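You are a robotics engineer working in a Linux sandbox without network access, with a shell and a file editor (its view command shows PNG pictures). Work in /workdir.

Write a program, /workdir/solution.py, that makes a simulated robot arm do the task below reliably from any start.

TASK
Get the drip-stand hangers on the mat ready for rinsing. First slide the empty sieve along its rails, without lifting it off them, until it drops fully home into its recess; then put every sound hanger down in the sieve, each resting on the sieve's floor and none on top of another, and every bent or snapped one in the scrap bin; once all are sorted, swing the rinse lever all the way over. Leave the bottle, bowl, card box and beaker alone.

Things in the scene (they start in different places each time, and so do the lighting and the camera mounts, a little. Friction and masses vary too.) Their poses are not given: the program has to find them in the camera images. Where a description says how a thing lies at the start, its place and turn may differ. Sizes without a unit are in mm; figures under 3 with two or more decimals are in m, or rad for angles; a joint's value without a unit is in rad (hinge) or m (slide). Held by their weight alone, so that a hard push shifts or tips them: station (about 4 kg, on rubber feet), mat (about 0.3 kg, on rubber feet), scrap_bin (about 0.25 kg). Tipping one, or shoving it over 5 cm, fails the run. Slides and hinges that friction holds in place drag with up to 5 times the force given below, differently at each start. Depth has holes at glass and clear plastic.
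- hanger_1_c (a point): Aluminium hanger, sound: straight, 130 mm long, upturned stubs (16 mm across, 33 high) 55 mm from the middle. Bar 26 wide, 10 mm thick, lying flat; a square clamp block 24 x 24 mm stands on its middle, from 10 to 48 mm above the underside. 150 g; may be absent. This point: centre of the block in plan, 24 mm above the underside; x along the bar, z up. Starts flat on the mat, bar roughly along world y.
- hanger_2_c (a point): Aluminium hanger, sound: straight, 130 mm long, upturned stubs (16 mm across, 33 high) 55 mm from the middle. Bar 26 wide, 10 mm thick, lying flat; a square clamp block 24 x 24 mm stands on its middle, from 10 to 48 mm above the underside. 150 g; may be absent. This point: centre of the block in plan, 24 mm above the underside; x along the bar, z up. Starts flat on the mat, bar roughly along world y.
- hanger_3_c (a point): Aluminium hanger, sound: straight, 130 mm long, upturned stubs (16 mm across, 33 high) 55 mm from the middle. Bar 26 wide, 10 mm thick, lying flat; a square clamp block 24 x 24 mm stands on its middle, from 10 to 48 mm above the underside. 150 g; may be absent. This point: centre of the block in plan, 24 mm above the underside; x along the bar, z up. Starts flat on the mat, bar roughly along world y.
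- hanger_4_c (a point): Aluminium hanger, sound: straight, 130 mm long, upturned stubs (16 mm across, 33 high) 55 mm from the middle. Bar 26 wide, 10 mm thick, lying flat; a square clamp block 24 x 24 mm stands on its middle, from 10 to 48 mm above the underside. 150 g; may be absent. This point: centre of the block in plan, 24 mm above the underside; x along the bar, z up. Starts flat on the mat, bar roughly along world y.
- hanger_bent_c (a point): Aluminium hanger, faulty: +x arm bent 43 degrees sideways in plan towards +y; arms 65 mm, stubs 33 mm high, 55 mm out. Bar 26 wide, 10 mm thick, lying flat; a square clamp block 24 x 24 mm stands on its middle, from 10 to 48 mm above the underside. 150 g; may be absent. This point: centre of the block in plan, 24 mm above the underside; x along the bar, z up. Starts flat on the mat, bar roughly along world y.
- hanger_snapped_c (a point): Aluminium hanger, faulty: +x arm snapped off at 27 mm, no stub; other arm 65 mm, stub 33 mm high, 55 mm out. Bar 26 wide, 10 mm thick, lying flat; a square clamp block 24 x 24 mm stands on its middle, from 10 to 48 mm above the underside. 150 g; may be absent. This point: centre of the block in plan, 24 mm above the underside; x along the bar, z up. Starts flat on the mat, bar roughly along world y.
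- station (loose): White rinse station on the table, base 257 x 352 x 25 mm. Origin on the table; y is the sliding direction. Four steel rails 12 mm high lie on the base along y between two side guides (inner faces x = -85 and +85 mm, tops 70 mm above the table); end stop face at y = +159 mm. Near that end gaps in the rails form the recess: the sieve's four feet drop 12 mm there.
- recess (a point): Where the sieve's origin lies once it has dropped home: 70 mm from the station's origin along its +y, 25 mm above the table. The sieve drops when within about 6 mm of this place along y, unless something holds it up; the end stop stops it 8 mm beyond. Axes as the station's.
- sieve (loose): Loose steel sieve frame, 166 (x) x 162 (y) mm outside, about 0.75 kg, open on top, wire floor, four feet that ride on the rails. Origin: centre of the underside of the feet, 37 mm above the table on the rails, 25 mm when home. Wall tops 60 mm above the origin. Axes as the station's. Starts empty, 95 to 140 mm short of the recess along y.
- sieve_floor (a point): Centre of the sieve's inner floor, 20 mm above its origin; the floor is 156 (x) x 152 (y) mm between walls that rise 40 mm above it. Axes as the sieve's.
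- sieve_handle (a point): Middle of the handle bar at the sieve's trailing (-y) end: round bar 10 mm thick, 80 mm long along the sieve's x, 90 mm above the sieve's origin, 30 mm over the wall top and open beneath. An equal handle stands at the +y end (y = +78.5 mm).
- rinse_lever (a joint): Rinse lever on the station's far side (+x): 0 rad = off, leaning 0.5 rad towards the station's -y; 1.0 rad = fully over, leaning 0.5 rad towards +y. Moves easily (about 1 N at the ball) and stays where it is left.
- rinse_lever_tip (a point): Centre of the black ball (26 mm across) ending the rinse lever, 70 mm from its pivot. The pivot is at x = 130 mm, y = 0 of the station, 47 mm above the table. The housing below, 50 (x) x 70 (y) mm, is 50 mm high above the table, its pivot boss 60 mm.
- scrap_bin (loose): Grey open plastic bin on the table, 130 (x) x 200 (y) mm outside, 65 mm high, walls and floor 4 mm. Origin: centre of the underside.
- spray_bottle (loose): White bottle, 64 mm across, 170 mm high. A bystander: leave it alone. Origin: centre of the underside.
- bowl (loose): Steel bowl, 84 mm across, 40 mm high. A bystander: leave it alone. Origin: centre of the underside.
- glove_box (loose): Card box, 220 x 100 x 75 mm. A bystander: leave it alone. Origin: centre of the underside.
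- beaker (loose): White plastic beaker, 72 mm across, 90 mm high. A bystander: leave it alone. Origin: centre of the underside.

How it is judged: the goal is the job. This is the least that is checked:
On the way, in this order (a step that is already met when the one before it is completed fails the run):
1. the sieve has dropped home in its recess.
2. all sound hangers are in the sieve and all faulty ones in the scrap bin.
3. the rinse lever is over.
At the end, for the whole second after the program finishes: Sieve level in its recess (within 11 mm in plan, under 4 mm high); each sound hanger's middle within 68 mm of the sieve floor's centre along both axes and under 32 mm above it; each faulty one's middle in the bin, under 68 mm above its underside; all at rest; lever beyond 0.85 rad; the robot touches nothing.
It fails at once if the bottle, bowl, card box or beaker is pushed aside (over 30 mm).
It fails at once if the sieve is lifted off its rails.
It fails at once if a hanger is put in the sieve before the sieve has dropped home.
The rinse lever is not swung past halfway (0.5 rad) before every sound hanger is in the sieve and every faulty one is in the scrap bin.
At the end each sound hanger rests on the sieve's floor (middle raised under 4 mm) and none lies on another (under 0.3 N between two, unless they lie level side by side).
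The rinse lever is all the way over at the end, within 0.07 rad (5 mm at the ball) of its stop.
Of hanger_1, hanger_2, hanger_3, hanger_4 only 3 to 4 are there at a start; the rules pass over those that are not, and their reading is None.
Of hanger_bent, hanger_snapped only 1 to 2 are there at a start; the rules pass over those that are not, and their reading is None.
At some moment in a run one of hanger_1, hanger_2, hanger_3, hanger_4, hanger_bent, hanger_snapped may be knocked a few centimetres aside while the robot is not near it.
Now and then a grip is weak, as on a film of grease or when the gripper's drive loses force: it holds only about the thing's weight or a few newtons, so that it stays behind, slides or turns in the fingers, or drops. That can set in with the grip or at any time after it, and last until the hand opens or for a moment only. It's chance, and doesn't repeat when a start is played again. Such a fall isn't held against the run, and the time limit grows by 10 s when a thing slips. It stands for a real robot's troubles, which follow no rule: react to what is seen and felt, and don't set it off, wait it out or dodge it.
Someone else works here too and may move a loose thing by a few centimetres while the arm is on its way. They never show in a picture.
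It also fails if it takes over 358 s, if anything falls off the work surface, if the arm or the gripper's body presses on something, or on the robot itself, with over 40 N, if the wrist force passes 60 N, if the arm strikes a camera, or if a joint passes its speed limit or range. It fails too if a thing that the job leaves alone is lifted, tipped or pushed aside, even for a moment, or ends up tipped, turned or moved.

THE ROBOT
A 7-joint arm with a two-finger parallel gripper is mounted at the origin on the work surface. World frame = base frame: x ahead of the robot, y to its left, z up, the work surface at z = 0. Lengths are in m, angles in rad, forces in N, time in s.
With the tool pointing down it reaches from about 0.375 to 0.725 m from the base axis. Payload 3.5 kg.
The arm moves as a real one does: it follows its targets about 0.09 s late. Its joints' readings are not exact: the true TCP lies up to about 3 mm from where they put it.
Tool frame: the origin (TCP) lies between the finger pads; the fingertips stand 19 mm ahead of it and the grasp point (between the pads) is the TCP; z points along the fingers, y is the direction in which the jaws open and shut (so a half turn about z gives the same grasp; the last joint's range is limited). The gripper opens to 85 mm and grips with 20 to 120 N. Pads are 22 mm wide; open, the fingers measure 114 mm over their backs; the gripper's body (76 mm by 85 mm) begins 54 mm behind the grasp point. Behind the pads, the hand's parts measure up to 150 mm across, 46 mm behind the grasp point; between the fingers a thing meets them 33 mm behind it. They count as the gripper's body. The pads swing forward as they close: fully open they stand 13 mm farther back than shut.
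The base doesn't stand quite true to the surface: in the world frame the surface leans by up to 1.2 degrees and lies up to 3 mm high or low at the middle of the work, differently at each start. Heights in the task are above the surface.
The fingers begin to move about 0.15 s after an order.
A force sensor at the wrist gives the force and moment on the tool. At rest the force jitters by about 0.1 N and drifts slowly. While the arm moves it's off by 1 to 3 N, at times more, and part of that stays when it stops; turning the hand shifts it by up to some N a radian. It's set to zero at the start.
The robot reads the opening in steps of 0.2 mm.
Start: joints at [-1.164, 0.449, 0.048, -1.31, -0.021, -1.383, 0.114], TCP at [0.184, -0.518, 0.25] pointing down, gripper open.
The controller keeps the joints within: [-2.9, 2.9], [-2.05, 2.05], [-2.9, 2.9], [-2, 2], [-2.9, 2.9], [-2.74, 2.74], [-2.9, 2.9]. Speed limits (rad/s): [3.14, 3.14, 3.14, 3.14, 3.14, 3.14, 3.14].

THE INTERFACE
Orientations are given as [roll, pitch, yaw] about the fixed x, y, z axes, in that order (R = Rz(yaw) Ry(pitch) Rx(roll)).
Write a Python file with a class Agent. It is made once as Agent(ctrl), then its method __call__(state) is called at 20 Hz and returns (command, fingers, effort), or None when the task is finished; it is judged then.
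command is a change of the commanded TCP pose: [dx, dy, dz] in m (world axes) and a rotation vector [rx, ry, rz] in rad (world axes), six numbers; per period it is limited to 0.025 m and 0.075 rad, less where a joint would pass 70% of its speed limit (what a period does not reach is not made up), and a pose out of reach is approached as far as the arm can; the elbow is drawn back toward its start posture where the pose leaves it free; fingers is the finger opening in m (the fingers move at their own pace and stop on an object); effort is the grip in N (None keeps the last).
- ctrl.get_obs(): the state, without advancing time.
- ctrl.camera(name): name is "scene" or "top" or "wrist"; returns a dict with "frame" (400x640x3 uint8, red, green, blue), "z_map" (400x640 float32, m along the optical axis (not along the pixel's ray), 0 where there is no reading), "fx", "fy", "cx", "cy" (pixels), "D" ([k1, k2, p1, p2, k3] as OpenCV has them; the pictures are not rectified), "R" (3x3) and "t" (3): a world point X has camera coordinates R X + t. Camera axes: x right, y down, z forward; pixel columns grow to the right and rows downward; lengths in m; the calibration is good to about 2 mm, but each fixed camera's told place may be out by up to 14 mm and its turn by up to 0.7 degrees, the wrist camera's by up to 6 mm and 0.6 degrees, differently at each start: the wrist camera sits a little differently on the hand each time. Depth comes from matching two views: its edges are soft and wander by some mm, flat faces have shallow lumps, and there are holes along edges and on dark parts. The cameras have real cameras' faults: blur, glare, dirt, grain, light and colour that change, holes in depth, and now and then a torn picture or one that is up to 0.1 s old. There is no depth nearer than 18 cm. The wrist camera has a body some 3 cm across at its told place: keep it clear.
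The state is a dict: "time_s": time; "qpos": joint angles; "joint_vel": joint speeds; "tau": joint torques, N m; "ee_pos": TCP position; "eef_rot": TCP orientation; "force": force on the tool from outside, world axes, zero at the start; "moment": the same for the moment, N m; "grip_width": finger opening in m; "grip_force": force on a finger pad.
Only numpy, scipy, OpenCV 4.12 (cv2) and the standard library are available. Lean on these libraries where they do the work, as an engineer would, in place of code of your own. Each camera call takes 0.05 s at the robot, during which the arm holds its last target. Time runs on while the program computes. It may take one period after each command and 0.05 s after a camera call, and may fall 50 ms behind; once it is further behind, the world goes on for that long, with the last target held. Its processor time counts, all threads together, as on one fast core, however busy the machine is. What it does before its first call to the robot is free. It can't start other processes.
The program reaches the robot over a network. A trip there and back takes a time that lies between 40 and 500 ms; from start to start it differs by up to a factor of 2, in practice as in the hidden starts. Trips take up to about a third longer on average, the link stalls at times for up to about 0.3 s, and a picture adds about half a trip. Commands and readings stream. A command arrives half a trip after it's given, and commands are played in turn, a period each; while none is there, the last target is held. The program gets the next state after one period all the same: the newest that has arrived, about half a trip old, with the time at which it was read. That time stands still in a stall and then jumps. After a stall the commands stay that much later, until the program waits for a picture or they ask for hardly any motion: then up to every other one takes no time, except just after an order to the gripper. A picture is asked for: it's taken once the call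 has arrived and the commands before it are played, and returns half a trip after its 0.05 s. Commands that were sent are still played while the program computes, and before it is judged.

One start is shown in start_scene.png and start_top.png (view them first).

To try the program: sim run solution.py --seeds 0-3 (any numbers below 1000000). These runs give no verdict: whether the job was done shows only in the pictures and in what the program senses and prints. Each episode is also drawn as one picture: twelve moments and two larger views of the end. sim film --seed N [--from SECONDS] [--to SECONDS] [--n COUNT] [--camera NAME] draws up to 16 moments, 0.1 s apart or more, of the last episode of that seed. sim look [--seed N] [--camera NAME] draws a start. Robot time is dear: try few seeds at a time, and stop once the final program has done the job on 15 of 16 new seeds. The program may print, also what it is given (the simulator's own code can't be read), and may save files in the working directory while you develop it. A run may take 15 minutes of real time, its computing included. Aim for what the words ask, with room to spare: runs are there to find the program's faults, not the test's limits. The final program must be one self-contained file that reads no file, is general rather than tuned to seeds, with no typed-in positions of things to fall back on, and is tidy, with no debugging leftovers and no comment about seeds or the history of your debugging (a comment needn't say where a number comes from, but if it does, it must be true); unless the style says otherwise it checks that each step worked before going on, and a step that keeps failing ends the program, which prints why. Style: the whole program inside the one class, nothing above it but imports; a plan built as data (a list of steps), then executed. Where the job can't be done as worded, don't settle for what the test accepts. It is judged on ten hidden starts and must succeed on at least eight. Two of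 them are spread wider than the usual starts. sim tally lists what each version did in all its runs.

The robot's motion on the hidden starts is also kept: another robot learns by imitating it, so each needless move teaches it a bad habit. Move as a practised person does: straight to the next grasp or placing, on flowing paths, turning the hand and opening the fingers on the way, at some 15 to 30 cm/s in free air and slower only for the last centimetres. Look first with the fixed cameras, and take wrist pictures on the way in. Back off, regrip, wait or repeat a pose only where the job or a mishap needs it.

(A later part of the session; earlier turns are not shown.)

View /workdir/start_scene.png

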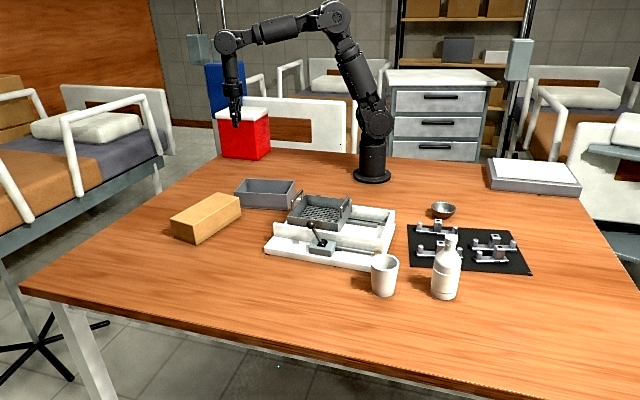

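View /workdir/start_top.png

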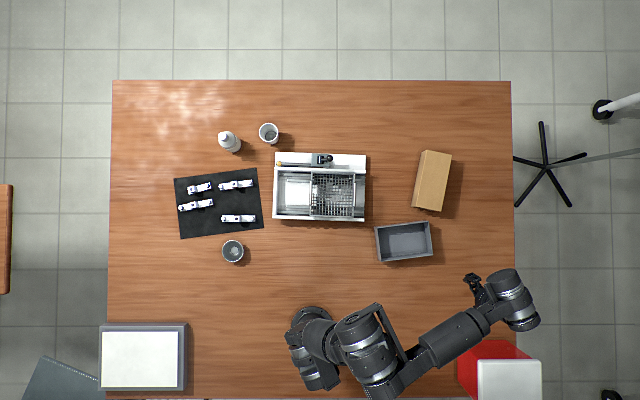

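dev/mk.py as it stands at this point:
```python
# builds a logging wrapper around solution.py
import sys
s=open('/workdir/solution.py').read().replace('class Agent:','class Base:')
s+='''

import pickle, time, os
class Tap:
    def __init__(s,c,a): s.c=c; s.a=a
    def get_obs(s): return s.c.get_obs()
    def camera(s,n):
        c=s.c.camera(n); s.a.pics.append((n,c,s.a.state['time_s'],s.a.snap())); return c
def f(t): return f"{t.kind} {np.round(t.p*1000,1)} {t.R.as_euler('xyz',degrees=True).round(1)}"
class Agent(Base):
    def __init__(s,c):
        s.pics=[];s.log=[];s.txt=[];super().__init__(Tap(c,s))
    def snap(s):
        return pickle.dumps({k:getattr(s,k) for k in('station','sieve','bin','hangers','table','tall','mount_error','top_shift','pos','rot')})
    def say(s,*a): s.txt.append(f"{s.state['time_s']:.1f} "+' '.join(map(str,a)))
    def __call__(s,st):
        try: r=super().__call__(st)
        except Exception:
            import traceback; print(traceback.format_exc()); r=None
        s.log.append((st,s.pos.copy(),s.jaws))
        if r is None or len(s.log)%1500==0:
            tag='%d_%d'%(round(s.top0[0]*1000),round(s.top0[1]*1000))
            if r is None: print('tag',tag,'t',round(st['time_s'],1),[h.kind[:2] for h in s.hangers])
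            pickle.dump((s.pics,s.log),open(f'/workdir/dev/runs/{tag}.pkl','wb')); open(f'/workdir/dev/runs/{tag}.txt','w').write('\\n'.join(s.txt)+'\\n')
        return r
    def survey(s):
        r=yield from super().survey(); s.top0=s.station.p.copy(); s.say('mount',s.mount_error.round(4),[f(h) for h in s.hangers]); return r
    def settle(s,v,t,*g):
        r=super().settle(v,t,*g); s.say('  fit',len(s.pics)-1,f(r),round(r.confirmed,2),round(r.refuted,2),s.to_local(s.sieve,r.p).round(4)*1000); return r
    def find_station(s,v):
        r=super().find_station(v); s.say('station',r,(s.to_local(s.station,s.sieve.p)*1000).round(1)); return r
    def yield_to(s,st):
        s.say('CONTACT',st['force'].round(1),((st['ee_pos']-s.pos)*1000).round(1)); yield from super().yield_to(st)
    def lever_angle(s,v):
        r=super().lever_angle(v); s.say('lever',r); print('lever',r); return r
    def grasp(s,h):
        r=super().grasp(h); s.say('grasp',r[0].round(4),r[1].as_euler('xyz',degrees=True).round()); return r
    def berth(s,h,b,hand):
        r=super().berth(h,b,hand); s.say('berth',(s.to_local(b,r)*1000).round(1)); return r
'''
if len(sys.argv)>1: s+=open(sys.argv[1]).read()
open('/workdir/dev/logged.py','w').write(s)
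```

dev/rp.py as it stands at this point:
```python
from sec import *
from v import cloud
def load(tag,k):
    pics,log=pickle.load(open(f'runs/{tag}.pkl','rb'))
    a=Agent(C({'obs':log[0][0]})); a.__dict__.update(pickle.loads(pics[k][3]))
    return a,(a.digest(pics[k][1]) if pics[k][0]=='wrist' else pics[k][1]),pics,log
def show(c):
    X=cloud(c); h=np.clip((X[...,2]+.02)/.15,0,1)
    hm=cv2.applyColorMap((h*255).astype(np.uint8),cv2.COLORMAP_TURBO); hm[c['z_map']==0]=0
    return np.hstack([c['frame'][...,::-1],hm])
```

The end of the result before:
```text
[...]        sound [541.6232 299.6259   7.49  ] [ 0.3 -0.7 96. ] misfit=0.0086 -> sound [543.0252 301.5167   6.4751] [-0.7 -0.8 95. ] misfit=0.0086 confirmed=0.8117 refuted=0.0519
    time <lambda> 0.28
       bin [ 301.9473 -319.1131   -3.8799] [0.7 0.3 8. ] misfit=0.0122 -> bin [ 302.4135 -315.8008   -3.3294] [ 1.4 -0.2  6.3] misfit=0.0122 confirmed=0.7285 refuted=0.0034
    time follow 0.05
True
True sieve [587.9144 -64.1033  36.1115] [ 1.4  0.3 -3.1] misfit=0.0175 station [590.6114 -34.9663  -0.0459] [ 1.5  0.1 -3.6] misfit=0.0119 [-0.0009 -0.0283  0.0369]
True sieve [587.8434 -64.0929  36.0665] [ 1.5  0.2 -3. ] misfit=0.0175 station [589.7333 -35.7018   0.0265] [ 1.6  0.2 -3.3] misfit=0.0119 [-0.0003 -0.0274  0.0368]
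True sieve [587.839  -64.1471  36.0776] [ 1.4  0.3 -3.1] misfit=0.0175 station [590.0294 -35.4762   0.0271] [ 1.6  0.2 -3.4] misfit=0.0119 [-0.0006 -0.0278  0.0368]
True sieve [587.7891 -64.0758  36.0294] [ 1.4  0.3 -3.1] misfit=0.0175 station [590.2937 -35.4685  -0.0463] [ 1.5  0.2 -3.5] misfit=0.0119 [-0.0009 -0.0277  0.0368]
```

```bash
cd /workdir; python3 dev/mk.py; sim run dev/logged.py --seeds 0-0; cat dev/runs/*.txt
```

```text
seed 0: stopped at 51.79 s: the force at the wrist passed 60 N (51.79 s, 2.35 s of it while the program computed)
  peaks (forces smoothed over 0.04 s; joint_speed as a share of its limit): {'wrist_N': 62.28, 'joint_speed': 0.25}; upsets: ['hanger_2 knocked at 44.4 s']
seed 0 drawn, picture: /workdir/pics/film_11_0.png
1 run
0.4 mount [-0.003  -0.0055  0.0034] ['sound [474.  280.    3.7] [  0.2  -0.7 104. ]', 'sound [550.  304.    3.5] [ 0.3 -0.7 96. ]', 'sound [454.  440.    5.7] [ 1.00e-01 -7.00e-01  1.12e+02]', 'sound [514.  456.    5.4] [  0.2  -0.7 104. ]', 'bent [386. 432.   6.] [ 0.3 -0.7 96. ]']
5.0   fit 2 sieve [581.6 -68.3  27.9] [-4.5  8.6 -3.4] 0.26 0.15 [-8.4 -0.8 -8.1]
5.0 station False [  1.2 -27.6  37. ]
5.7   fit 3 sieve [582.9 -67.6  30.4] [-3.9  6.8 -3.3] 0.31 0.11 [-7.1 -0.1 -5.7]
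5.7 station False [  1.2 -27.6  37. ]
6.3   fit 4 sieve [581.6 -68.5  28.4] [-4.7  8.2 -3.4] 0.28 0.14 [-8.3 -1.  -7.7]
6.3 station False [  1.2 -27.6  37. ]
6.9   fit 5 sieve [581.9 -69.4  28.9] [-5.2  7.9 -3.9] 0.28 0.14 [-7.9 -1.9 -7.1]
6.9 station False [  1.2 -27.6  37. ]
```

```bash
cd /workdir; python3 - <<'E'
s=open('dev/mk.py').read()
i=s.index("class Tap"); j=s.index("def f(t)")
s=s[:i]+'''class Tap:
    def __init__(s,c,a): s.c=c; s.a=a
    def get_obs(s): return s.c.get_obs()
    def camera(s,n):
        c=s.c.camera(n); s.a.pics.append(0); s.a.put('pic',(n,c,s.a.state['time_s'],s.a.snap())); return c
'''+s[j:]
s=s.replace("s.pics=[];s.log=[];s.txt=[];","s.pics=[];s.tag=str(int(time.time()*1000)%10**8)+'_%d'%np.random.default_rng().integers(100);s.fb=open(f'/workdir/dev/runs/{s.tag}.pkl','wb');s.ft=open(f'/workdir/dev/runs/{s.tag}.txt','w');print('tag',s.tag);")
s=s.replace('''    def say(s,*a): s.txt.append(f"{s.state['time_s']:.1f} "+' '.join(map(str,a)))''','''    def put(s,k,v): pickle.dump((k,v),s.fb); s.fb.flush()
    def say(s,*a): print(f"{s.state['time_s']:.1f}",*a,file=s.ft,flush=True)''')
i=s.index("        s.log.append"); j=s.index("        return r\n    def survey")
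s=s[:i]+'''        s.put('log',(st,s.pos.copy(),s.jaws))
        if r is None: print([h.kind[:2] for h in s.hangers])
'''+s[j:]
open('dev/mk.py','w').write(s)
s=open('dev/rp.py').read()
s=s.replace("def load(tag,k):\n    pics,log=pickle.load(open(f'runs/{tag}.pkl','rb'))","""def read(tag):
    f=open(f'runs/{tag}.pkl','rb');d={'pic':[],'log':[]}
    try:
        while 1: k,v=pickle.load(f);d[k].append(v)
    except Exception: pass
    return d['pic'],d['log']
def load(tag,k):
    pics,log=read(tag)""")
open('dev/rp.py','w').write(s)
E
rm dev/runs/*; sim film --seed 0 --from 47.5 --to 51.8 --n 8 --camera wrist
```

View /workdir/pics/film_11_0.png

```text
picture: /workdir/pics/part_0_0.png
```

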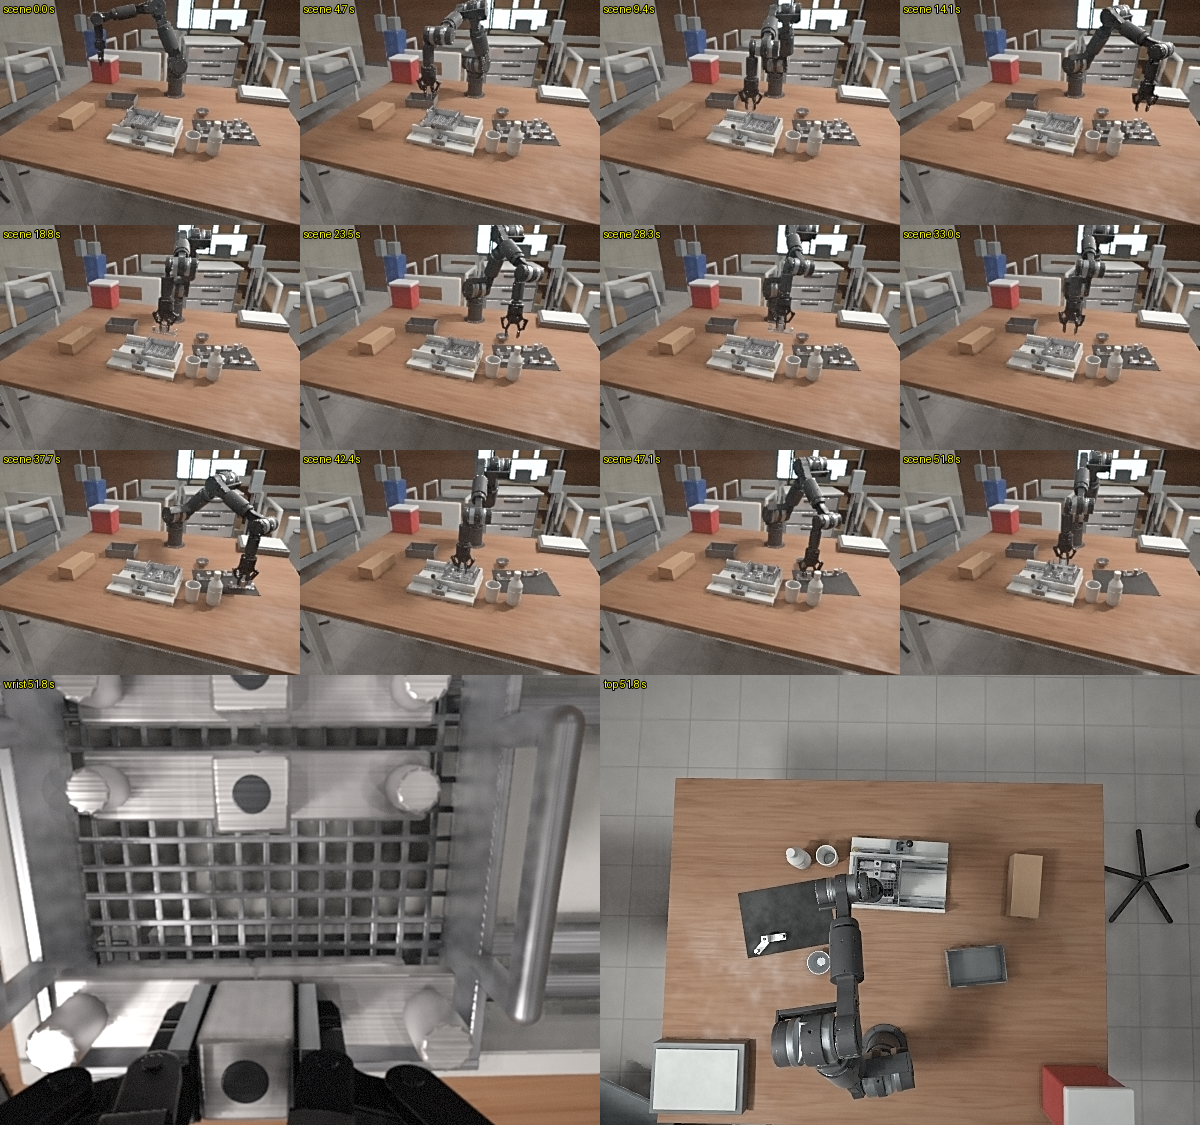

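```bash
cd /workdir; python3 dev/mk.py; sim run dev/logged.py --seeds 0-0; cat dev/runs/*.txt
```

View /workdir/pics/part_0_0.png

```text
seed 0: stopped at 64.83 s: the force at the wrist passed 60 N (64.83 s, 2.29 s of it while the program computed)
  peaks (forces smoothed over 0.04 s; joint_speed as a share of its limit): {'wrist_N': 61.14, 'joint_speed': 0.32}; upsets: ['hanger_2 knocked at 46.7 s']
  printed:
    tag 19345487_42
seed 0 drawn, picture: /workdir/pics/film_12_0.png
1 run
0.4 mount [-0.003  -0.0055  0.0034] ['sound [474.  280.    3.7] [  0.2  -0.7 104. ]', 'sound [550.  304.    3.5] [ 0.3 -0.7 96. ]', 'sound [454.  440.    5.7] [ 1.00e-01 -7.00e-01  1.12e+02]', 'sound [514.  456.    5.4] [  0.2  -0.7 104. ]', 'bent [386. 432.   6.] [ 0.3 -0.7 96. ]']
5.1   fit 2 sieve [587.8 -63.9  36.1] [ 1.5  0.2 -3. ] 0.44 0.0 [-2.4  3.9  0.1]
5.1   fit 2 station [589.6 -35.8  -0. ] [ 1.5  0.2 -3.3] 0.17 0.0 [  0.5  27.2 -36.9]
5.1 station True [ -0.3 -27.2  36.9]
10.2   fit 3 sieve [591.2  36.2  23.6] [ 1.5  0.4 -3. ] 0.71 0.01 [ -2.3   0.6 -15.2]
10.2   fit 3 station [587.1 -33.7  -3.1] [ 1.5  0.3 -3.2] 0.29 0.0 [ -0.3 -70.7 -24.9]
10.2 station True [ 0.1 70.7 24.9]
10.2 grasp [0.3859 0.4358 0.0417] [180.   0.   6.]
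13.1   fit 4 bent [380.  428.4   6.4] [ 0.3 -1.4 98. ] 0.8 0.08 [-231.1  380.   -28.4]
13.1 grasp [0.3803 0.4275 0.0414] [180.   0.   8.]
19.6   fit 5 bin [ 301.6 -315.8   -4.7] [ 1.3 -0.   6.8] 0.75 0.01 [-270.7 -367.3  -20.8]
19.6 berth [20.5  5.7 39. ]
21.9 grasp [0.5499 0.3078 0.0392] [180. -17.   6.]
26.2   fit 6 sound [541.5 305.1   4.9] [-0.3 -1.5 95.7] 0.92 0.03 [-63.5 265.3 -25.9]
26.2 grasp [0.5414 0.3042 0.0399] [180. -17.   6.]
31.2   fit 7 sieve [592.6  36.   23.9] [ 1.4  0.3 -2.7] 0.66 0.0 [ 1.4 -0.1  0.3]
31.2   fit 7 station [588.8 -33.6  -2.5] [ 1.4  0.3 -3. ] 0.27 0.0 [ -0.3 -70.3 -24.7]
31.2 station True [-0.  70.3 24.6]
31.2 berth [54.3  1.6 55. ]
33.8 grasp [0.5139 0.4598 0.0411] [180. -17.  14.]
37.2   fit 8 sound [503.5 456.1   6.2] [-0.3 -1.3 99.5] 0.94 0.04 [-108.9  414.8  -28.4]
37.2   fit 8 snapped [504.  452.1   6.3] [  0.3   1.1 -80.5] 0.86 0.09 [-108.2  410.8  -28.3]
37.2 grasp [0.5035 0.4553 0.0412] [180.   0.   9.]
42.6   fit 9 sieve [591.3  36.2  23.5] [ 1.4  0.3 -2.9] 0.38 0.0 [-1.3  0.1 -0.3]
42.6   fit 9 station [587.  -33.5  -3.2] [ 1.5  0.4 -3.1] 0.26 0.0 [ -0.7 -70.5 -25. ]
42.6 station True [ 0.3 70.5 24.8]
42.6   fit 9 sound [648.1  34.1  43.4] [ 0.2 -1.4 86.5] 0.94 0.03 [56.7  1.2 20.1]
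42.6 berth [18.9  1.6 55. ]
44.8 grasp [0.4739 0.2838 0.0394] [180.   0.  14.]
47.6   fit 10 sound [466.6 282.2   4.8] [  0.3  -1.3 103.1] 0.9 0.04 [-136.8  238.9  -25.2]
47.6   fit 10 snapped [468.1 278.8   4.7] [  0.5   1.2 -75.9] 0.82 0.09 [-135.1  235.6  -25.2]
47.6 grasp [0.467  0.2814 0.0398] [180.   0.  13.]
52.5   fit 11 sieve [591.5  36.3  23.4] [ 1.4  0.3 -2.9] 0.39 0.0 [ 0.2  0.1 -0.1]
52.5   fit 11 station [587.5 -33.7  -3.2] [ 1.5  0.3 -3.4] 0.24 0.0 [ -0.4 -70.7 -24.9]
52.5 station True [-0.3 70.7 24.8]
52.5   fit 11 sound [648.1  34.1  43.3] [ 1.  -1.4 86.7] 0.96 0.01 [56.5  1.2 20.2]
52.5   fit 11 sound [610.7  35.5  43.4] [ 0.   0.  87.1] 0.0 0.99 [19.1  0.7 20. ]
52.5 berth [-18.    1.6  55. ]
54.6 grasp [0.4539 0.4438 0.0414] [180.   0.  22.]
57.8   fit 12 sound [443.3 438.9   6.4] [  0.2  -1.4 108.9] 0.91 0.02 [-168.1  394.2  -27.8]
57.8   fit 12 snapped [444.6 436.7   6.4] [  0.2   1.3 -70.3] 0.81 0.08 [-166.8  392.   -27.8]
57.8 grasp [0.4437 0.4382 0.0414] [180.   0.  19.]
63.3   fit 13 sieve [591.1  36.2  23.6] [ 1.4  0.4 -2.9] 0.4 0.0 [-0.4 -0.1  0.2]
63.3   fit 13 station [587.6 -33.3  -3.2] [ 1.5  0.3 -3.4] 0.22 0.0 [  0.2 -70.3 -25.1]
63.3 station True [-0.8 70.3 25. ]
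63.3   fit 13 sound [574.8  38.   43.8] [ 0.7 -1.4 87.2] 0.84 0.01 [-16.5   1.5  20. ]
63.3   fit 13 sound [648.2  34.2  43.3] [ 0.5 -1.3 86.4] 0.95 0.03 [57.   1.4 20.1]
63.3   fit 13 sound [610.3  35.5  43.5] [ 0.   0.  87.1] 0.0 0.99 [19.   0.7 20. ]
63.3 berth [-54.3   1.6  55. ]
```

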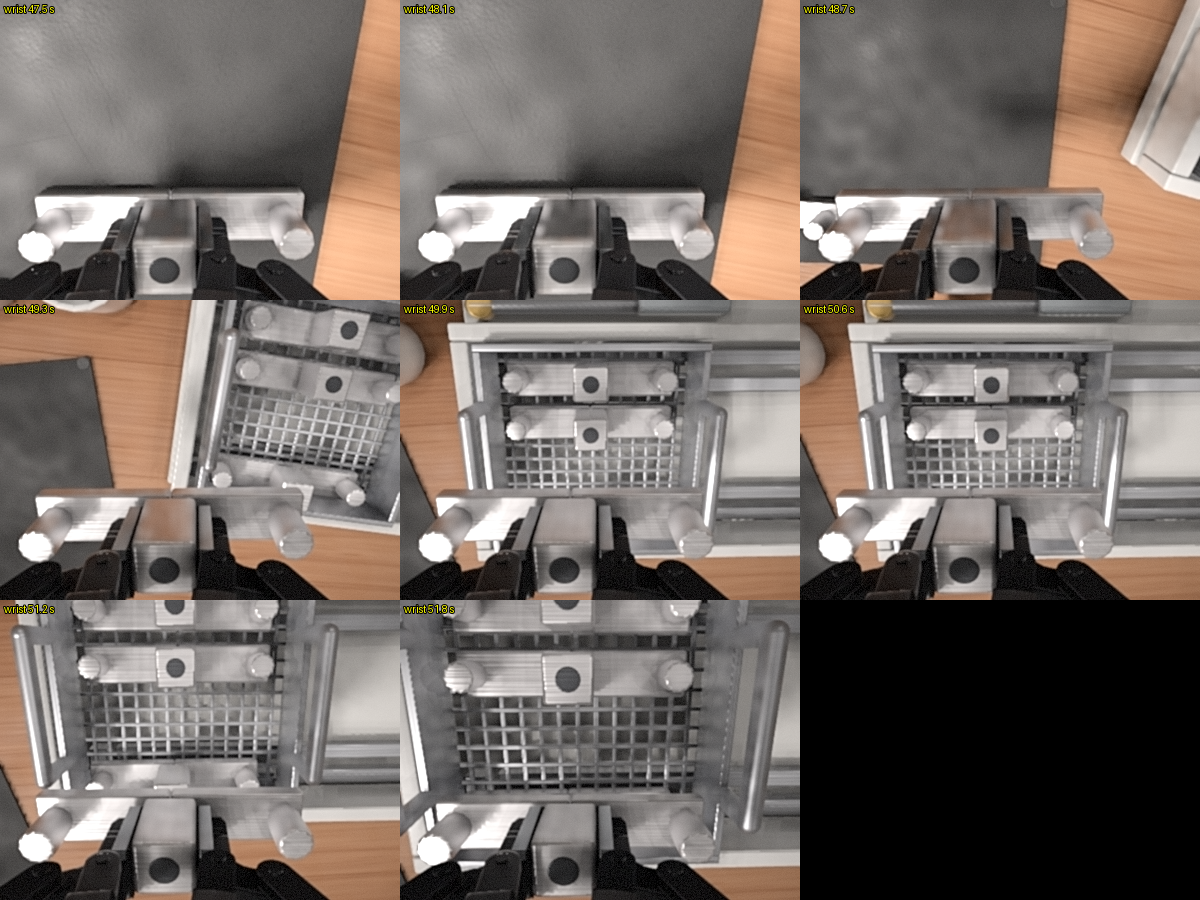

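```bash
cd /workdir/dev; python3 - <<'E'
from rp import *
a,v,pics,log=load('19345487_42',4)
t=next(a.upright_hangers(v,np.array([.38,.43,0]),.05))
L=a.to_local(t,v.points);im=np.zeros((600,900,3),np.uint8)
m=(np.abs(L[:,0])<.074)&(np.abs(L[:,1]-.015)<.049);q=np.c_[450+L[m,0]*6000,390-L[m,1]*6000].astype(int)
col=cv2.applyColorMap(np.clip((L[m,2]+.005)*4000,0,255).astype(np.uint8),cv2.COLORMAP_TURBO)[:,0]
for p,c in zip(q,col):cv2.circle(im,tuple(map(int,p)),2,tuple(map(int,c)),-1)
for c in a.shapes['bent'].corners.reshape(-1,8,3):
    cv2.polylines(im,[np.c_[450+c[[0,2,6,4],0]*6000,390-c[[0,2,6,4],1]*6000].astype(np.int32)],True,(255,255,255))
cv2.imwrite('a.png',np.vstack([show(pics[4][1]),np.pad(im,((0,0),(0,380),(0,0)))]))
for lo,hi,k in((5.1,9.3,2),(14,15.8,2),(20,22.5,2),(64,65,1)):
  print()
  for st,p,w in [l for l in log if lo<l[0]['time_s']<hi][::k]: print(round(st['time_s'],2),(st['ee_pos']*1000).round(1),((p-st['ee_pos'])*1000).round(1),w,round(st['grip_width'],4),round(st['grip_force'],1),st['force'].round(1))
E
```

View /workdir/dev/a.png

```text
Traceback (most recent call last):
  File "<stdin>", line 3, in <module>
StopIteration
```

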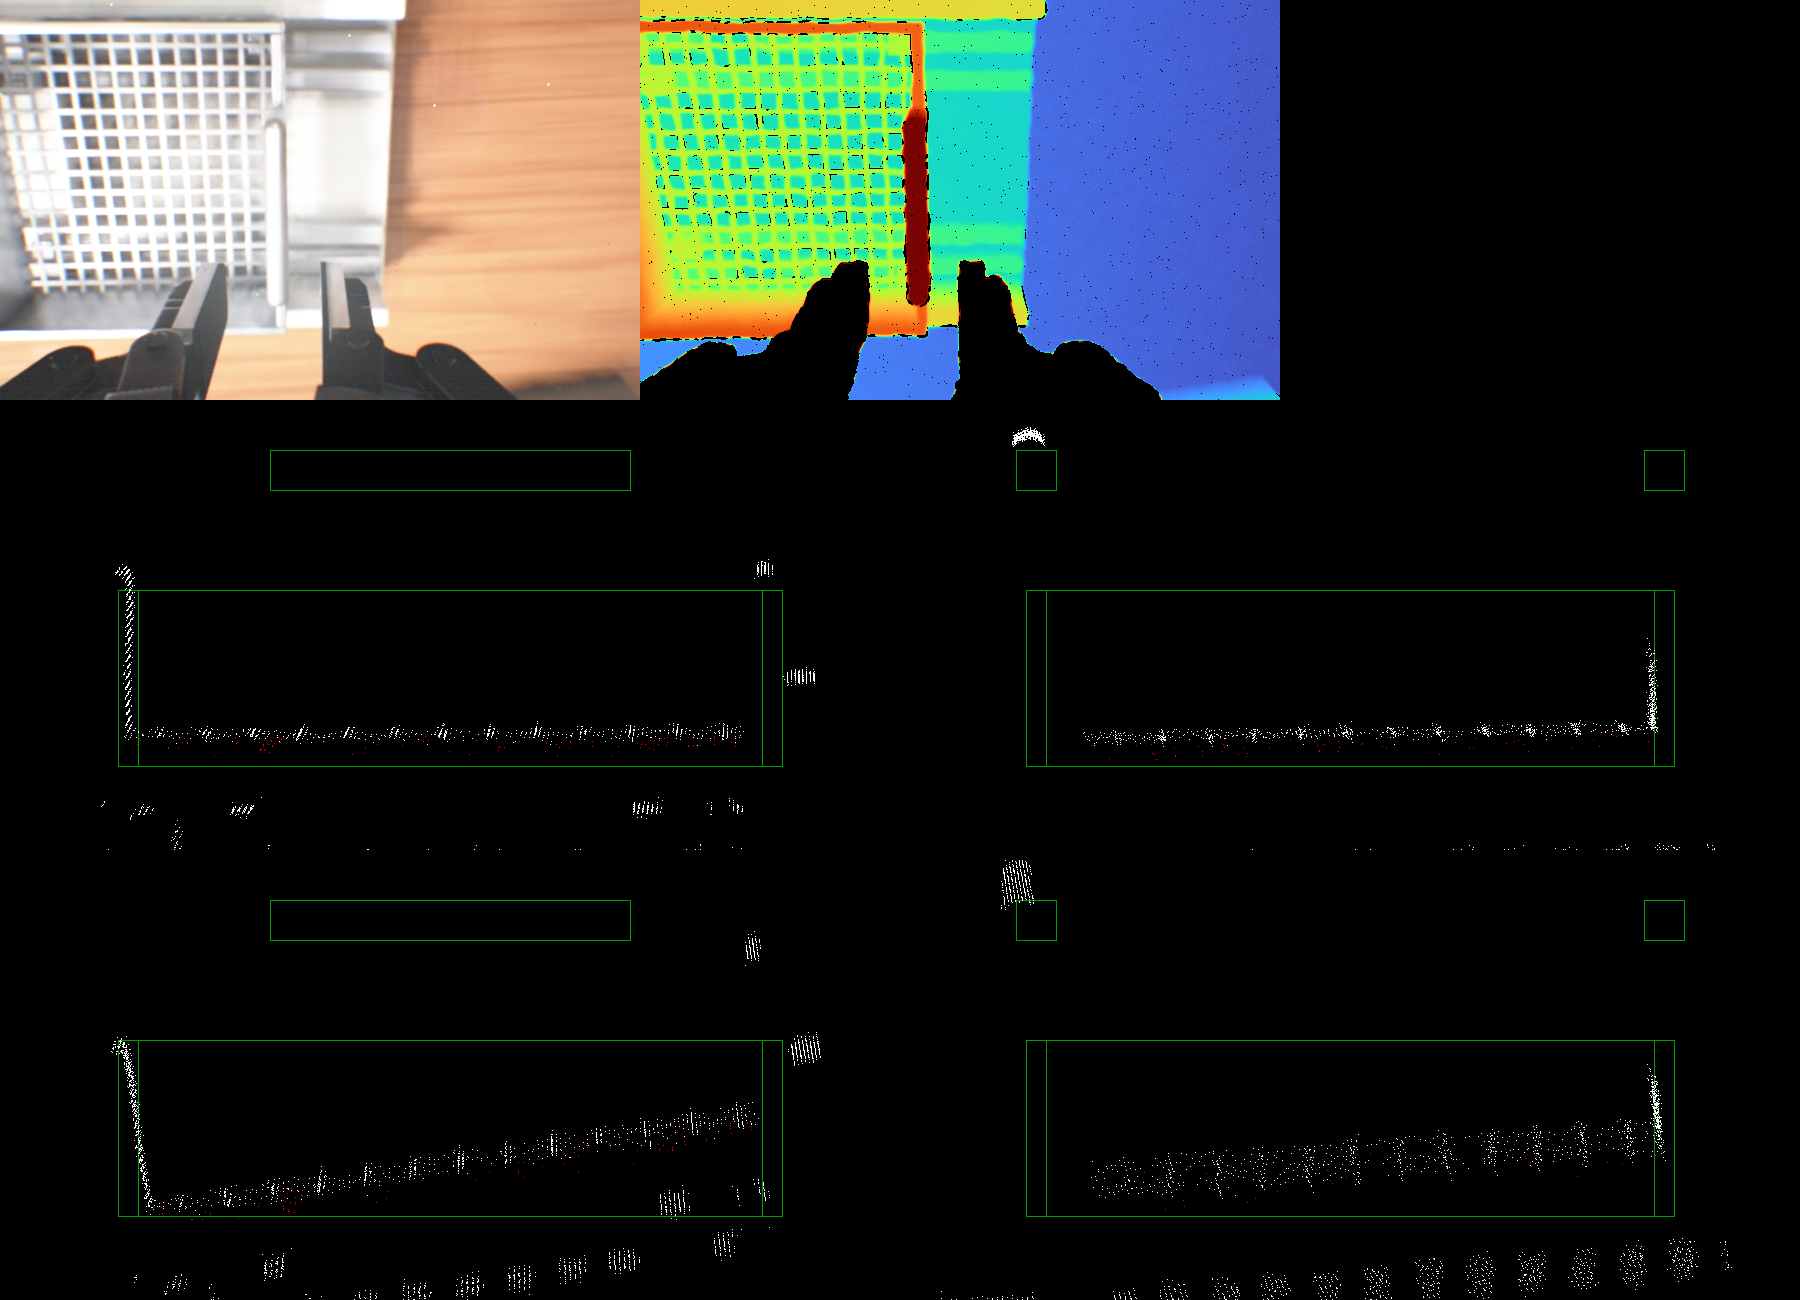

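```bash
cd /workdir/dev; python3 - <<'E'
from rp import *
a,v,pics,log=load('19345487_42',4)
t=a.settle(v,a.guess_hangers(v,np.array([.38,.428]),.005)[1]);print(sh(a,t))
L=a.to_local(t,v.points);im=np.zeros((600,900,3),np.uint8)
m=(np.abs(L[:,0])<.074)&(np.abs(L[:,1]-.015)<.049);q=np.c_[450+L[m,0]*6000,390-L[m,1]*6000].astype(int)
col=cv2.applyColorMap(np.clip((L[m,2]+.005)*4000,0,255).astype(np.uint8),cv2.COLORMAP_TURBO)[:,0]
for p,c in zip(q,col):cv2.circle(im,tuple(map(int,p)),2,tuple(map(int,c)),-1)
for c in a.shapes['bent'].corners.reshape(-1,8,3):
    cv2.polylines(im,[np.c_[450+c[[0,2,6,4],0]*6000,390-c[[0,2,6,4],1]*6000].astype(np.int32)],True,(255,255,255))
cv2.imwrite('a.png',np.vstack([show(pics[4][1]),np.pad(im,((0,0),(0,380),(0,0)))]))
for lo,hi,k in((5.9,9.3,3),(14,15.8,2),(20.4,22.5,2),(64.2,65,1)):
  print()
  for st,p,w in [l for l in log if lo<l[0]['time_s']<hi][::k]: print(round(st['time_s'],2),(st['ee_pos']*1000).round(1),((p-st['ee_pos'])*1000).round(1),w,round(st['grip_width'],4),round(st['grip_force'],1),st['force'].round(1))
E
```

View /workdir/dev/a.png

```text
bent [379.9862 428.4051   6.3794] [ 0.2 -1.4 98.1] misfit=0.0090 confirmed=0.8052 refuted=0.0844

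5.96 [ 583.1 -145.3  171.2] [  0.9   0.8 -35.2] 0.03 0.0301 0.0 [-2.8 -1.2  0.1]
6.06 [ 582.9 -144.7  160. ] [  1.    0.1 -34.5] 0.03 0.0301 0.0 [-3.3 -1.2 -0.4]
6.27 [ 583.1 -145.   144.9] [  1.    2.4 -26.4] 0.03 0.0301 0.0 [-4.5 -2.  -0. ]
6.4 [ 583.  -145.1  135.4] [  1.4   8.3 -17.1] 0.03 0.0301 0.0 [-3.8 -1.5 -0.5]
6.57 [ 583.  -145.   123.8] [ 1.8 14.9 -5.3] 0.03 0.0301 0.0 [-4.5 -2.3 -0.4]
6.71 [ 582.8 -142.9  118.7] [ 2.6 23.9  0.1] 0.03 0.0301 0.0 [-3.2 -1.5  0.1]
6.86 [ 583.3 -137.1  118. ] [ 2.8 30.   1. ] 0.03 0.0301 0.0 [-3.4 -1.8  0.5]
6.99 [ 583.7 -132.2  117.7] [ 3.1 37.   1.7] 0.03 0.0301 0.7 [-3.5 -3.   1.6]
7.16 [ 583.5 -125.6  117.7] [ 4.  42.5  2. ] 0.03 0.0301 0.7 [-3.4 -2.3  0. ]
7.32 [ 584.9 -106.4  118.6] [ 3.3 35.2  1.4] 0.03 0.0301 0.4 [-3.2 -2.  -0.7]
7.47 [585.9 -94.3 119.5] [ 2.9 35.1  0.9] 0.03 0.0301 0.5 [-4.1 -2.1 -1.2]
7.62 [586.3 -84.5 120. ] [ 3.1 34.7  0.6] 0.03 0.0301 0.5 [-4.  -2.4 -1.7]
7.76 [586.8 -74.5 120.3] [ 2.8 28.8  0.4] 0.03 0.0301 0.5 [-4.  -2.2 -0.5]
7.86 [587.5 -65.7 120.6] [ 2.4 23.8  0.3] 0.03 0.0301 0.5 [-3.1 -2.4 -0.1]
8.07 [588.4 -49.4 120.9] [ 1.7 11.1  0. ] 0.03 0.0301 0.5 [-4.  -1.7 -0.7]
8.21 [588.8 -45.  120.9] [1.4 9.4 0.1] 0.03 0.0301 0.5 [-3.9 -2.4 -0.6]
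8.33 [589.5 -43.7 121. ] [ 0.8  8.1 -0. ] 0.03 0.0301 0.0 [-2.8 -2.4  0.3]
8.49 [589.3 -40.1 121.7] [ 0.8  2.7 -0.4] 0.03 0.0301 0.5 [-3.7 -2.5 -0.8]
8.61 [589.1 -37.7 122.3] [ 0.9 -2.7  5.8] 0.03 0.0301 0.5 [-3.7 -3.  -1.6]
8.82 [589.  -35.9 122.3] [ 1.2 -0.3 24.3] 0.03 0.0301 0.3 [-3.6 -2.1  0.3]
8.96 [588.9 -36.4 121.9] [ 2.2 19.9 44.9] 0.03 0.0301 0.0 [-3.9 -2.  -0.3]
9.12 [588.4 -39.2 126. ] [ 4.3 55.6 57.7] 0.03 0.0301 0.0 [-4.3 -2.1 -0.7]
9.26 [588.7 -40.  143.1] [ 5.  78.9 50.7] 0.03 0.0301 0.0 [-3.3 -1.7 -0. ]

14.05 [381.1 431.4 115.2] [ -0.8  -3.9 -51.9] 0.046 0.046 0.0 [-4.5 -1.5  0. ]
14.1 [380.8 429.9 108.4] [ -0.5  -2.4 -52.6] 0.046 0.046 0.0 [-4.4 -1.5  1.5]
14.2 [380.3 428.   95. ] [ -0.   -0.5 -45.2] 0.046 0.046 0.0 [-4.1 -2.   0.1]
14.34 [380.2 427.8  77.5] [  0.1  -0.3 -33.2] 0.046 0.046 0.0 [-3.9 -2.   0.3]
14.43 [380.1 427.8  67.8] [  0.2  -0.3 -26.2] 0.046 0.046 0.0 [-4.2 -2.1 -1. ]
14.5 [379.9 427.6  62.1] [  0.4  -0.1 -20.7] 0.01 0.046 0.0 [-3.7 -1.5  0.7]
14.63 [380.1 427.8  53.3] [  0.2  -0.2 -11.9] 0.01 0.046 0.0 [-3.9 -2.4 -0.3]
14.73 [380.  427.7  47.4] [ 0.3 -0.2 -6. ] 0.01 0.046 0.0 [-4.2 -2.4  0.1]
14.84 [379.9 427.6  42.6] [ 0.4 -0.  -1.2] 0.01 0.046 0.0 [-4.3 -1.9 -0.6]
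14.94 [379.9 427.5  41.3] [0.4 0.  0.1] 0.01 0.046 0.0 [-4.  -2.3 -0.1]
15.01 [379.7 427.3  41.1] [0.6 0.2 0.3] 0.01 0.046 0.0 [-4.1 -2.2 -0. ]
15.15 [379.4 426.9  40.8] [0.9 0.7 0.6] 0.01 0.0277 0.0 [-4.3 -1.9 -0. ]
15.25 [379.4 426.9  41.1] [0.9 0.7 0.5] 0.01 0.0237 26.7 [-4.4 -2.1  2.8]
15.35 [379.3 426.9  41.1] [1.  0.7 3.6] 0.01 0.0237 26.5 [-4.2 -2.5  2.1]
15.41 [379.3 426.9  41.1] [ 1.   0.7 13.5] 0.01 0.0237 26.5 [-4.3 -2.4  2. ]
15.51 [379.3 426.9  41.1] [ 1.   0.7 30.5] 0.01 0.0237 26.4 [-4.4 -2.3  1.5]
15.63 [379.3 426.9  41.2] [ 1.   0.7 50.2] 0.01 0.0237 26.3 [-4.3 -2.2  0.8]
15.73 [379.5 427.1  41.5] [ 0.6 -0.6 69.8] 0.01 0.0237 25.7 [-3.4 -2.  -1.4]

20.43 [ 310.  -307.6  155.4] [ 11.4  -1.  -62.5] 0.01 0.0237 25.6 [-4.2 -1.9  0.4]
20.53 [ 314.6 -307.9  140.9] [  6.8  -0.6 -59. ] 0.01 0.0237 25.6 [-4.1 -2.4 -1.1]
20.66 [ 319.4 -308.9  123.4] [  2.    0.3 -52.5] 0.01 0.0237 25.6 [-3.2 -2.6 -2.5]
20.77 [ 320.5 -309.3  109.7] [  0.9   0.7 -49.5] 0.01 0.0237 25.6 [-4.7 -2.7 -1.3]
20.88 [ 320.4 -309.1   98.5] [  1.    0.5 -45.6] 0.01 0.0237 25.6 [-3.4 -2.5 -1.5]
20.95 [ 320.4 -309.1   90.1] [  1.    0.5 -41. ] 0.01 0.0237 25.6 [-4.7 -2.6 -1.2]
21.02 [ 320.4 -309.1   82.7] [  1.    0.5 -37.1] 0.01 0.0237 25.6 [-4.2 -1.8 -1.4]
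21.17 [ 320.5 -309.1   66.2] [  0.9   0.5 -24.1] 0.01 0.0237 25.6 [-3.  -2.1 -1.1]
21.26 [ 320.3 -309.    57.3] [  1.    0.4 -18.7] 0.01 0.0237 25.6 [-2.9 -2.1 -1.6]
21.36 [ 320.3 -309.    51.4] [  1.    0.5 -15.8] 0.01 0.0237 25.6 [-4.1 -1.8 -1. ]
21.47 [ 320.5 -309.2   47.5] [  0.9   0.6 -13.1] 0.01 0.0237 25.6 [-3.9 -2.2 -1.4]
21.56 [ 320.6 -309.2   44.3] [  0.8   0.6 -10. ] 0.046 0.0237 25.6 [-4.3 -1.6 -1.8]
21.67 [ 320.6 -309.2   40.5] [ 0.8  0.6 -6.1] 0.046 0.0237 25.6 [-3.9 -1.4 -1.8]
21.77 [ 320.5 -309.1   36.9] [ 0.8  0.5 -2.5] 0.046 0.0237 25.6 [-3.7 -1.3 -1.5]
21.88 [ 320.5 -309.1   34.7] [ 0.9  0.5 -0.3] 0.046 0.0237 25.6 [-3.9 -2.1 -1.5]
21.98 [ 320.5 -309.1   34.2] [0.9 0.5 0.4] 0.046 0.0237 25.6 [-4.  -1.9 -1.2]
22.07 [ 320.6 -309.    34.1] [0.8 0.5 3.5] 0.046 0.0252 0.0 [-3.7 -2.1  0.4]
22.14 [ 320.6 -309.    34.1] [ 0.8  0.4 13.6] 0.046 0.0357 0.0 [-3.7 -1.9  0.3]
22.15 [ 320.6 -309.    34.1] [ 0.7  0.4 30.5] 0.046 0.037 0.0 [-4.  -1.9  0.2]
22.31 [ 320.6 -309.    33.9] [ 0.8  0.4 50.5] 0.046 0.046 0.0 [-3.9 -1.8  0.1]
22.42 [ 320.4 -309.1   33.9] [ 1.3  1.7 70.4] 0.046 0.046 0.0 [-4.  -1.8  0.1]

64.22 [547.8  38.3 176.2] [-10.5   0.9 -38.8] 0.01 0.0237 24.6 [-4.1 -1.1 -0.8]
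64.27 [541.9  37.5 172.7] [ -4.6   1.6 -40.8] 0.01 0.0237 24.6 [-6.  -0.9 -0.4]
64.31 [539.   37.2 169.3] [ -1.7   2.  -42.9] 0.01 0.0237 24.6 [-4.7 -1.9 -0.9]
64.36 [537.2  37.1 164.7] [  0.1   2.1 -43.8] 0.01 0.0237 24.6 [-4.9 -1.3 -1.5]
64.41 [537.   37.1 160.6] [  0.3   2.1 -45.2] 0.01 0.0237 24.6 [-3.9 -1.2 -0.6]
64.46 [537.1  37.1 155.6] [  0.2   2.1 -45.7] 0.01 0.0237 24.6 [-3.8 -1.4 -1.6]
64.53 [537.1  37.1 148.2] [  0.2   2.1 -43.4] 0.01 0.0237 24.6 [-4.3 -0.9 -1. ]
64.58 [537.1  37.  142.5] [  0.2   2.2 -42. ] 0.01 0.0237 24.6 [-3.  -0.6 -1. ]
64.61 [537.1  37.  138.7] [  0.2   2.2 -41.2] 0.01 0.0237 24.6 [-3.9 -1.1 -0.8]
64.61 [537.1  37.  138.7] [  0.2   2.2 -43.3] 0.01 0.0237 24.6 [-3.9 -1.1 -0.8]
```

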